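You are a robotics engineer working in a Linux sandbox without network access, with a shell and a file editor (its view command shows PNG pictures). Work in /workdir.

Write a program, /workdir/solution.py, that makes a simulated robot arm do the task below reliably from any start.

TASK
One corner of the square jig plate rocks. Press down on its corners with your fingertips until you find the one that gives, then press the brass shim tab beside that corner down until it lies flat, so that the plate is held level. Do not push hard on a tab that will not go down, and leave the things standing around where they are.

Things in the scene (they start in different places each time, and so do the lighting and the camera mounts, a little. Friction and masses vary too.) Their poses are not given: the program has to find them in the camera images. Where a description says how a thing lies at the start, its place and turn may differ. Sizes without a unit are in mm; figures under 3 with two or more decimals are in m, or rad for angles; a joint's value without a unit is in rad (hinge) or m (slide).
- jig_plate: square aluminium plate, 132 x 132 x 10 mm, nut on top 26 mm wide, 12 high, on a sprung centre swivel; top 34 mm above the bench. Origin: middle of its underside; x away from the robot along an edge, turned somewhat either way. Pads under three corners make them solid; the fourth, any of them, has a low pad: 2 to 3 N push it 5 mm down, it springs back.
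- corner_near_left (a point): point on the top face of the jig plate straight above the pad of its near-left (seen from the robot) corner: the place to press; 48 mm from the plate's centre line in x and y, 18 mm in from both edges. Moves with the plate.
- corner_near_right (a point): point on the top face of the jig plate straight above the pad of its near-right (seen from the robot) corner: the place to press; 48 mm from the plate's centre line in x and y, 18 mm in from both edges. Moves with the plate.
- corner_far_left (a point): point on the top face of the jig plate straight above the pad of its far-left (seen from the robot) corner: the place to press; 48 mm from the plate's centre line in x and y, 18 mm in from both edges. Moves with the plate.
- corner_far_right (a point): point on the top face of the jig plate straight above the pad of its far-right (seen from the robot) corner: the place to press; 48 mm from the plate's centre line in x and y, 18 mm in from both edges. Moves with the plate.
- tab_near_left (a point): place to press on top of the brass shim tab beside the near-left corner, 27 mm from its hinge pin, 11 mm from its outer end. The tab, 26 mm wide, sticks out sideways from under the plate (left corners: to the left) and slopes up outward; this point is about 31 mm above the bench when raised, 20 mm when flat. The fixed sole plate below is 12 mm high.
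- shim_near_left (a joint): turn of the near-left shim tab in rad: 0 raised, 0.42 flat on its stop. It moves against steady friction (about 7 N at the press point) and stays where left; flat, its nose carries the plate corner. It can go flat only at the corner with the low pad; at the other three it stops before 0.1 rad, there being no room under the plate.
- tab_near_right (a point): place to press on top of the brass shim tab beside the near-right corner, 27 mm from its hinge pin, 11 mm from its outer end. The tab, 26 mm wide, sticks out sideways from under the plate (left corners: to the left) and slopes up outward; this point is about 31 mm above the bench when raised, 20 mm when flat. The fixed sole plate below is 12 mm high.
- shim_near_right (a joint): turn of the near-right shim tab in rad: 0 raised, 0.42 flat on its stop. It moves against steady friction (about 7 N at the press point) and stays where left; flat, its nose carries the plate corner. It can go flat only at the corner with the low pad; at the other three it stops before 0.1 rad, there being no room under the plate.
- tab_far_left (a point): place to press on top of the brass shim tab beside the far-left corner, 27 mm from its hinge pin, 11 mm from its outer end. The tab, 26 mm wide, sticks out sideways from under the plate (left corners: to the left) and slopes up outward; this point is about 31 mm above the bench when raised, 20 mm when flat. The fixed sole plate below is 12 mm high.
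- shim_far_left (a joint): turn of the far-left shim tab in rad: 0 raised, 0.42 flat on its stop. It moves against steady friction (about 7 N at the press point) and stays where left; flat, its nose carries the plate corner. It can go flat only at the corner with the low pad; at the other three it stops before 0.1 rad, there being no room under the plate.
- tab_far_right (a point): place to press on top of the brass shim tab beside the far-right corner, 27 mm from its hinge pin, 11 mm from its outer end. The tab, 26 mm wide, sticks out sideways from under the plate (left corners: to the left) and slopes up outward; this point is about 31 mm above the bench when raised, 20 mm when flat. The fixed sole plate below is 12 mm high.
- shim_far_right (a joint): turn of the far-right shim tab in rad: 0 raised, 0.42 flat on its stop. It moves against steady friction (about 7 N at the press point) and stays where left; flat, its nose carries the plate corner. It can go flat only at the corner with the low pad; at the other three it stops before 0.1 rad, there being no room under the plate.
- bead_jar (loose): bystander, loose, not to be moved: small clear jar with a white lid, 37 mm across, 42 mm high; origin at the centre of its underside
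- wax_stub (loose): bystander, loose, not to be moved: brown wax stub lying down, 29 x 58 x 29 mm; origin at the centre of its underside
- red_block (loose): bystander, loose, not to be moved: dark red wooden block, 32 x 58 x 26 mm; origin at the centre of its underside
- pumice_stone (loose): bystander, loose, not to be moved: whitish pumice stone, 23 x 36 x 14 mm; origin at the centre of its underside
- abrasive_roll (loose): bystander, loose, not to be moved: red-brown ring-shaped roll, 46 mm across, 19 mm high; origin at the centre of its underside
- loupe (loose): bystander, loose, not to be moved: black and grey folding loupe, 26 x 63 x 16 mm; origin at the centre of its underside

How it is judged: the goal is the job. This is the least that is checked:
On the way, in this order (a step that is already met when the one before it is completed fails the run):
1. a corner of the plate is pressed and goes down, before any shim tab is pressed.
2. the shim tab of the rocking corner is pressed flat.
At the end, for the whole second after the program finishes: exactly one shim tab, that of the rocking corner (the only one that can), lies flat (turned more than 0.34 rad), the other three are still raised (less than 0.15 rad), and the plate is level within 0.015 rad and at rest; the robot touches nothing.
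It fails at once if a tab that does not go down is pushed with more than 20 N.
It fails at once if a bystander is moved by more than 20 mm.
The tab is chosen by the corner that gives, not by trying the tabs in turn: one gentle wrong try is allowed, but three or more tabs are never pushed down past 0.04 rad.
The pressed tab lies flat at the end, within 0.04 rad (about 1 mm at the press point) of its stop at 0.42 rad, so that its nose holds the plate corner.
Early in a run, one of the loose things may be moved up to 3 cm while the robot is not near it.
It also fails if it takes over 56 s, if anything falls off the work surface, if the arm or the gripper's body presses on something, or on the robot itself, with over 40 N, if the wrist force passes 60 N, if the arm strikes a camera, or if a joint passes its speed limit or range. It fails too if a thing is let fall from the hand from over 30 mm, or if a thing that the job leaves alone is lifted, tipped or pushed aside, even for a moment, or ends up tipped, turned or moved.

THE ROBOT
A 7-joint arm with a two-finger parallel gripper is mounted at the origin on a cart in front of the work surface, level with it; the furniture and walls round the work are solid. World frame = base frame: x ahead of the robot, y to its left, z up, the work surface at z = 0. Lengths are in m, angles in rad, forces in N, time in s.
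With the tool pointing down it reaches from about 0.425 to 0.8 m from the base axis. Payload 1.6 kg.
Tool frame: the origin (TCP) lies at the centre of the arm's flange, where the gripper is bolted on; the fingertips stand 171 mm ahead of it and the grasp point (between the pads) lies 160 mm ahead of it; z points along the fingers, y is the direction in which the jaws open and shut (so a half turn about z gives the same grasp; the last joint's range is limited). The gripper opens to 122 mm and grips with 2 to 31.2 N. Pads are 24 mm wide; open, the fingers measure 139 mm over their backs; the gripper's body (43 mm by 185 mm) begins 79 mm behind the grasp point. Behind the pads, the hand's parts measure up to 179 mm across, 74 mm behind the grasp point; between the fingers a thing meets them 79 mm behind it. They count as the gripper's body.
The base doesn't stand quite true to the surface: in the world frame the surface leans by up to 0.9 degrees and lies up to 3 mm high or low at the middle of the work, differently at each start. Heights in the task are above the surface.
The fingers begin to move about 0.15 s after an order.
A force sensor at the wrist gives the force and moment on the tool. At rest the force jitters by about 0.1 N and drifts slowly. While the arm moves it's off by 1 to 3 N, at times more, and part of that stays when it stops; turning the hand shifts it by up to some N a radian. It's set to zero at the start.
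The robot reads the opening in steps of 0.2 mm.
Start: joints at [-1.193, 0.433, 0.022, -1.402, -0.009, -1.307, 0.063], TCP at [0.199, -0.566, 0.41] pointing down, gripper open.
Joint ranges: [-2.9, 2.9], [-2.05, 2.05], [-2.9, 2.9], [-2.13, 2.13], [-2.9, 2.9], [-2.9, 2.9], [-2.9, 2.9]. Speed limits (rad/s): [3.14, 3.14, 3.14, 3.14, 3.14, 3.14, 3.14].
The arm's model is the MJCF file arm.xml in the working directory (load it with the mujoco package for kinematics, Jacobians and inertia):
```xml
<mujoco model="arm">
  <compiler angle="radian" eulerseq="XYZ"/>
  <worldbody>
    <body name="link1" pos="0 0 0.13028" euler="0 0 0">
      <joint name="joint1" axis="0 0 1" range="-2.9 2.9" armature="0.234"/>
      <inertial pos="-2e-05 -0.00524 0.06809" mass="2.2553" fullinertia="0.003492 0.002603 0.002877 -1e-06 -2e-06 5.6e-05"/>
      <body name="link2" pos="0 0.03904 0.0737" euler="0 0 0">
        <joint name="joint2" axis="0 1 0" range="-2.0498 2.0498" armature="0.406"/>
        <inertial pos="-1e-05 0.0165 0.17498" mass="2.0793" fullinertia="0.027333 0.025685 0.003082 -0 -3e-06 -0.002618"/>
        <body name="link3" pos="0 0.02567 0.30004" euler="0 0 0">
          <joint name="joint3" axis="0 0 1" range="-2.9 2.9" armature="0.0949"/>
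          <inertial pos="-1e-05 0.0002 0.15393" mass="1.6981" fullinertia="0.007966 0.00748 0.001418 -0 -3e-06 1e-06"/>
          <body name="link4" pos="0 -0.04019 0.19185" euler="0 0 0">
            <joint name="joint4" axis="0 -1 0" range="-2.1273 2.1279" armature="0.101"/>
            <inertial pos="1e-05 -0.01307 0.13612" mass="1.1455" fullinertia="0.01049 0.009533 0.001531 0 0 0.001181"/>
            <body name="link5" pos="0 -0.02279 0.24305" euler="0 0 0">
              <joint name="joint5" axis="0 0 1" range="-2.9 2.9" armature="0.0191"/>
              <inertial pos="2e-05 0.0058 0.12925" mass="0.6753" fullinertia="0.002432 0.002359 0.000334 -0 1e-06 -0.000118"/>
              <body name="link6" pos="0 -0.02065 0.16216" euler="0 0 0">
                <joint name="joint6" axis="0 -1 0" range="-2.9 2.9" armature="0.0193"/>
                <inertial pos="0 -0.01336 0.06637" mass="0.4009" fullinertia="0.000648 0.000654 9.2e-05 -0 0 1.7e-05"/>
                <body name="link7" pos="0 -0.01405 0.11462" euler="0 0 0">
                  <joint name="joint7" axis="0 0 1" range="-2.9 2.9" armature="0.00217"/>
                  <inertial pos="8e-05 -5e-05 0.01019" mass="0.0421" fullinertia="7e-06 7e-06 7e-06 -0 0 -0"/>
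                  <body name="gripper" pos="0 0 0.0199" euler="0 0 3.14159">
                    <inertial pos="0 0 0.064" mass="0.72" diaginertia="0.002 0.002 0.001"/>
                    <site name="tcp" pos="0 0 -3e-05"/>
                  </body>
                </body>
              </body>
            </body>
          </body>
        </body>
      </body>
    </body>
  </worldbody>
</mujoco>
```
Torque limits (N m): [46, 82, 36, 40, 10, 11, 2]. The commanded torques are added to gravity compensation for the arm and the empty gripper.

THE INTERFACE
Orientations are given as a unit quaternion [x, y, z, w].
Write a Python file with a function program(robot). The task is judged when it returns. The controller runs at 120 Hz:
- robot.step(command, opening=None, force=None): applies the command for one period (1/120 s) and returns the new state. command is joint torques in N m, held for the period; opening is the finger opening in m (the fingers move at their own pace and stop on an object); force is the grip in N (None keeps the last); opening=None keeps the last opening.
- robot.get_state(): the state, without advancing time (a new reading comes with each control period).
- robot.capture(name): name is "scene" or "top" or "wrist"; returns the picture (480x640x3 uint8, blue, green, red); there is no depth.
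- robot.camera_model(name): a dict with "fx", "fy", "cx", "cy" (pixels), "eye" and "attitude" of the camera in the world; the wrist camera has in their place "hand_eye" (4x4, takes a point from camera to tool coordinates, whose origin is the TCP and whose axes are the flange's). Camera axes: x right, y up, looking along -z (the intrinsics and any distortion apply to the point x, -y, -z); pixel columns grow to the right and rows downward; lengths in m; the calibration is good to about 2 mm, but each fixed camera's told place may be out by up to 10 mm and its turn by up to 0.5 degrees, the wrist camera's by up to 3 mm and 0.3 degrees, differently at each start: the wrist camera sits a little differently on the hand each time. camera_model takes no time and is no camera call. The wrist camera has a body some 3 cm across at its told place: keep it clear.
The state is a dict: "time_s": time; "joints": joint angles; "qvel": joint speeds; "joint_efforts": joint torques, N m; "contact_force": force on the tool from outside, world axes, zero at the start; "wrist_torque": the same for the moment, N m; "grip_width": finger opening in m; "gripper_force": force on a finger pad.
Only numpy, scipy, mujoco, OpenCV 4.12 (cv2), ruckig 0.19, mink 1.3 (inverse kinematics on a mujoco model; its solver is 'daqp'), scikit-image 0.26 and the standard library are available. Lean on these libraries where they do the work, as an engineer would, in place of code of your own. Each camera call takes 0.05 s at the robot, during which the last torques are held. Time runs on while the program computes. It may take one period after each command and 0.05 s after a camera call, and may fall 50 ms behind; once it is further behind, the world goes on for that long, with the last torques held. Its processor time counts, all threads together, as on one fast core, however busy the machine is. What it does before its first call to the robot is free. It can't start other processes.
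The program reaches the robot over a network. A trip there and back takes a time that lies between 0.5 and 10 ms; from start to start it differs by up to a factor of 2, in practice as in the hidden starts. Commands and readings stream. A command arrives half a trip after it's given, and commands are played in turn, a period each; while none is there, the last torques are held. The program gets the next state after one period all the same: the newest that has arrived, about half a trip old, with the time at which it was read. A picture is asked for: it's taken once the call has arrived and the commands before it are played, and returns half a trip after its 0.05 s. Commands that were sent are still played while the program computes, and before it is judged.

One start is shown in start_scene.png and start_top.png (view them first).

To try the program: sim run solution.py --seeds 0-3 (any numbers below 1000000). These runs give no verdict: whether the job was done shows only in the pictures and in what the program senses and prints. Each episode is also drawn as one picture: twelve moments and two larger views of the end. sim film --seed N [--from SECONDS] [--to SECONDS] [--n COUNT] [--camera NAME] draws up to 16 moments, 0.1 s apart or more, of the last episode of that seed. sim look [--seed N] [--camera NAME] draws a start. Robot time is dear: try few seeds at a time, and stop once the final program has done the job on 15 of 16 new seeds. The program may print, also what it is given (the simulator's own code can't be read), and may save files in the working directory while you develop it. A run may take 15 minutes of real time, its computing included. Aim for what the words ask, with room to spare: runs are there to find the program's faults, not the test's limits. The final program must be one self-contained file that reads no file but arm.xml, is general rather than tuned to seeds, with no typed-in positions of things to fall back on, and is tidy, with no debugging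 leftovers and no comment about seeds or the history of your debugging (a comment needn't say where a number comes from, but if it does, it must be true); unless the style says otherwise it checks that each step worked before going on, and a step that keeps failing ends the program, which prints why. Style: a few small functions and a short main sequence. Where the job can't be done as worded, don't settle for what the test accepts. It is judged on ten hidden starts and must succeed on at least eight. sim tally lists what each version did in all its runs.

View /workdir/start_scene.png

View /workdir/start_top.png

```bash
cd /workdir; ls -la; cat arm.xml; sim --help; nproc
```

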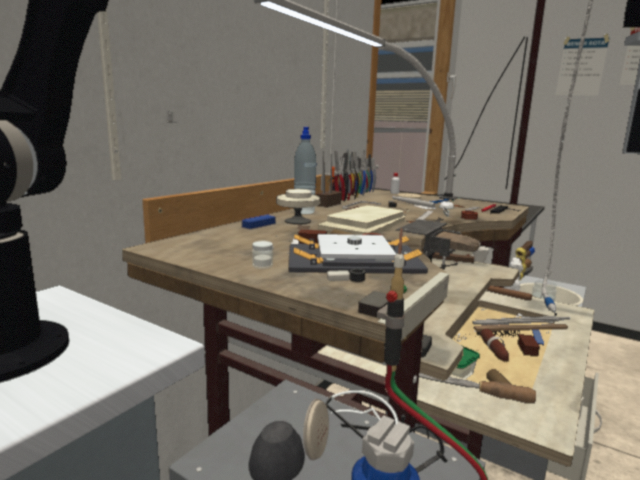

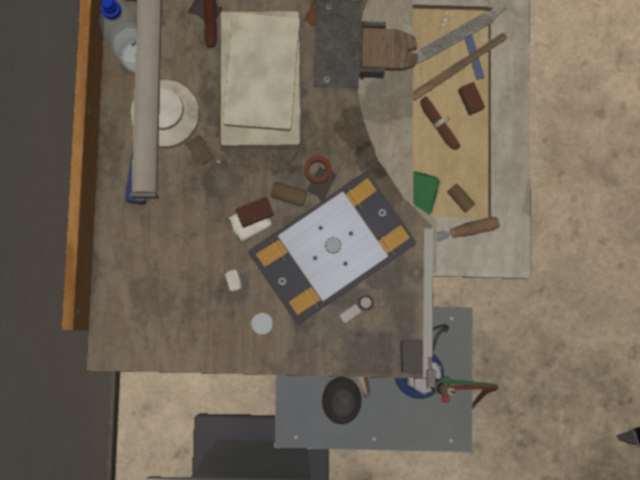

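```text
total 764
drwxr-xr-x  3 agent agent   4096 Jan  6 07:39 .
drwxr-xr-x 23 root  root    4096 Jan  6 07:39 ..
-rw-r--r--  1 agent agent   2392 Jan  1  1970 arm.xml
drwxr-xr-x  2 agent agent   4096 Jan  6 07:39 pics
-rw-r--r--  1 agent agent 415643 Jan  1  1970 start_scene.png
-rw-r--r--  1 agent agent 345669 Jan  1  1970 start_top.png
<mujoco model="arm">
  <compiler angle="radian" eulerseq="XYZ"/>
  <worldbody>
    <body name="link1" pos="0 0 0.13028" euler="0 0 0">
      <joint name="joint1" axis="0 0 1" range="-2.9 2.9" armature="0.234"/>
      <inertial pos="-2e-05 -0.00524 0.06809" mass="2.2553" fullinertia="0.003492 0.002603 0.002877 -1e-06 -2e-06 5.6e-05"/>
      <body name="link2" pos="0 0.03904 0.0737" euler="0 0 0">
        <joint name="joint2" axis="0 1 0" range="-2.0498 2.0498" armature="0.406"/>
        <inertial pos="-1e-05 0.0165 0.17498" mass="2.0793" fullinertia="0.027333 0.025685 0.003082 -0 -3e-06 -0.002618"/>
        <body name="link3" pos="0 0.02567 0.30004" euler="0 0 0">
          <joint name="joint3" axis="0 0 1" range="-2.9 2.9" armature="0.0949"/>
          <inertial pos="-1e-05 0.0002 0.15393" mass="1.6981" fullinertia="0.007966 0.00748 0.001418 -0 -3e-06 1e-06"/>
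          <body name="link4" pos="0 -0.04019 0.19185" euler="0 0 0">
            <joint name="joint4" axis="0 -1 0" range="-2.1273 2.1279" armature="0.101"/>
            <inertial pos="1e-05 -0.01307 0.13612" mass="1.1455" fullinertia="0.01049 0.009533 0.001531 0 0 0.001181"/>
            <body name="link5" pos="0 -0.02279 0.24305" euler="0 0 0">
              <joint name="joint5" axis="0 0 1" range="-2.9 2.9" armature="0.0191"/>
              <inertial pos="2e-05 0.0058 0.12925" mass="0.6753" fullinertia="0.002432 0.002359 0.000334 -0 1e-06 -0.000118"/>
              <body name="link6" pos="0 -0.02065 0.16216" euler="0 0 0">
                <joint name="joint6" axis="0 -1 0" range="-2.9 2.9" armature="0.0193"/>
                <inertial pos="0 -0.01336 0.06637" mass="0.4009" fullinertia="0.000648 0.000654 9.2e-05 -0 0 1.7e-05"/>
                <body name="link7" pos="0 -0.01405 0.11462" euler="0 0 0">
                  <joint name="joint7" axis="0 0 1" range="-2.9 2.9" armature="0.00217"/>
                  <inertial pos="8e-05 -5e-05 0.01019" mass="0.0421" fullinertia="7e-06 7e-06 7e-06 -0 0 -0"/>
                  <body name="gripper" pos="0 0 0.0199" euler="0 0 3.14159">
                    <inertial pos="0 0 0.064" mass="0.72" diaginertia="0.002 0.002 0.001"/>
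                    <site name="tcp" pos="0 0 -3e-05"/>
                  </body>
                </body>
              </body>
            </body>
          </body>
        </body>
      </body>
    </body>
  </worldbody>
</mujoco>usage: sim [-h] {run,look,film,tally} ...

positional arguments:
  {run,look,film,tally}

options:
  -h, --help            show this help message and exit
4
```

```bash
cd /workdir; sim run --help; sim look --help; sim film --help; for s in 1 2 3; do sim look --seed $s --camera top; done; sim look --seed 1 --camera wrist; ls pics
```

```text
usage: sim run [-h] [--seeds SEEDS] [--film] program

positional arguments:
  program

options:
  -h, --help     show this help message and exit
  --seeds SEEDS
  --film
usage: sim look [-h] [--seed SEED] [--camera CAMERA]

options:
  -h, --help       show this help message and exit
  --seed SEED
  --camera CAMERA
usage: sim film [-h] [--seed SEED] [--from START] [--to STOP] [--n N]
                [--camera CAMERA]

options:
  -h, --help       show this help message and exit
  --seed SEED
  --from START
  --to STOP
  --n N
  --camera CAMERA
picture: /workdir/pics/look_1.png
picture: /workdir/pics/look_2.png
picture: /workdir/pics/look_3.png
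picture: /workdir/pics/look_4.png
look_1.png
look_2.png
look_3.png
look_4.png
```

```bash
cd /workdir; python -c "
import cv2,numpy as np
i=[cv2.imread(f'pics/look_{k}.png') for k in (1,2,3,4)]
print([a.shape for a in i])
cv2.imwrite('m.png',np.vstack([np.hstack(i[:2]),np.hstack(i[2:])]))"
```

View /workdir/m.png

```text
[(480, 640, 3), (480, 640, 3), (480, 640, 3), (480, 640, 3)]
```

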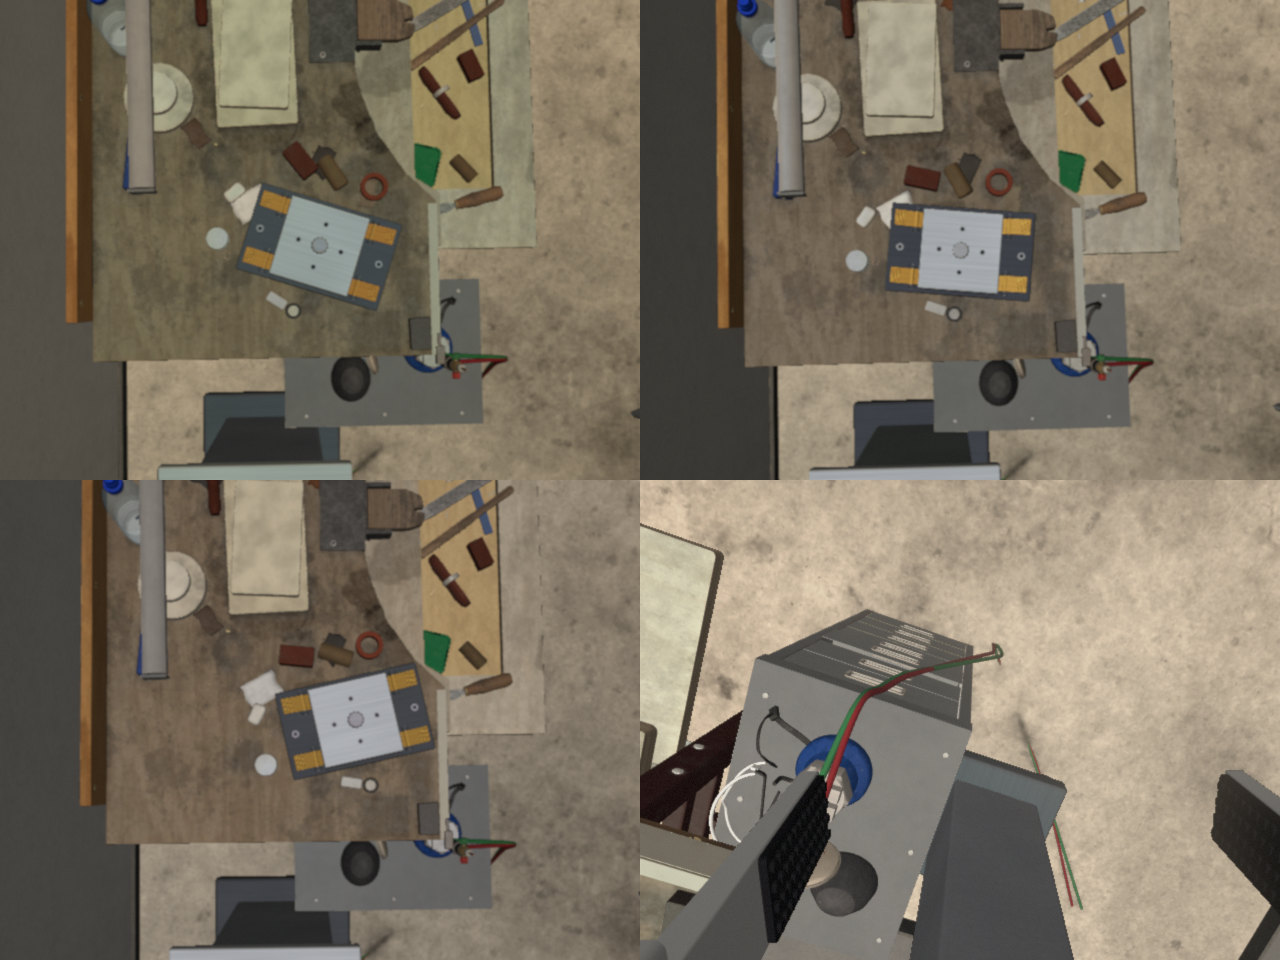

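```bash
cd /workdir; mkdir -p dev; cat > p0.py <<'E'
import numpy as np, cv2, pickle
np.set_printoptions(precision=4,suppress=True)
def program(robot):
    print(robot.get_state())
    for n in ("scene","top","wrist"):
        print(n,robot.camera_model(n))
    for i in range(60):
        s=robot.step(np.zeros(7),opening=0.0)
    print(s)
E
sim run p0.py --seeds 1
```

```text
seed 1: ran (1.8 s)
  peaks (forces smoothed over 0.04 s; joint_speed as a share of its limit): {'wrist_N': 1.9, 'joint_speed': 0.05}
  printed:
    {'time_s': 0.0, 'joints': array([-1.1958,  0.4417,  0.0257, -1.4093, -0.0041, -1.3034,  0.063 ]), 'qvel': array([-0.0034, -0.0002,  0.0042,  0.0032,  0.0024,  0.0031,  0.0017]), 'joint_efforts': array([  0.218 , -17.3727,  -0.9075,   7.8846,  -0.3673,  -0.0074,
             0.0085]), 'contact_force': array([0., 0., 0.]), 'wrist_torque': array([ 0.0064, -0.0146,  0.0043]), 'gripper_force': 0.0, 'grip_width': 0.12198}
    scene {'fx': 445.05970736505293, 'fy': 445.05970736505293, 'cx': 318.7319935312115, 'cy': 236.2222825903118, 'eye': array([-0.1571, -0.5072,  0.2576]), 'attitude': array([ 0.5376, -0.2946, -0.3877,  0.6884])}
    top {'fx': 818.711105738844, 'fy': 818.711105738844, 'cx': 304.6697986994832, 'cy': 245.43285532380062, 'eye': array([ 0.4417, -0.0702,  1.3587]), 'attitude': array([-0.0141,  0.0171,  0.7136, -0.7002])}
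    wrist {'fx': 516.8435250661768, 'fy': 516.8435250661768, 'cx': 326.6030488401509, 'cy': 228.6048042673473, 'hand_eye': array([[-0.0002,  0.9621,  0.2725,  0.0743],
           [ 1.    ,  0.0001,  0.0006, -0.0202],
           [ 0.0005,  0.2725, -0.9621,  0.0202],
           [ 0.    ,  0.    ,  0.    ,  1.    ]])}
    {'time_s': 0.5, 'joints': array([-1.1968,  0.443 ,  0.0259, -1.4105, -0.0033, -1.3039,  0.063 ]), 'qvel': array([ 0.0002, -0.0001,  0.0018, -0.003 , -0.0001,  0.0022, -0.0013]), 'joint_efforts': array([  0.2246, -19.1879,  -0.6753,   8.3011,  -0.3118,  -0.0235,
             0.0034]), 'contact_force': array([ 0.4536,  1.2155, -1.7028]), 'wrist_torque': array([ 0.0636, -0.0297,  0.0128]), 'gripper_force': 0.0, 'grip_width': 0.061750000000000006}
seed 1 drawn, picture: /workdir/pics/film_1_1.png
1 run
```

View /workdir/pics/film_1_1.png

```bash
cd /workdir; for s in 4 5 6 7 8 9 10 11 12 13 14 15; do sim look --seed $s --camera top; done >/dev/null; python -c "
import cv2,numpy as np
i=[cv2.resize(cv2.imread(f'pics/look_{k}.png')[110:370,180:500],None,fx=1.3,fy=1.3,interpolation=cv2.INTER_CUBIC) for k in range(5,17)]
cv2.imwrite('m.png',np.vstack([np.hstack(i[k:k+4]) for k in (0,4,8)]))"
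```

View /workdir/m.png

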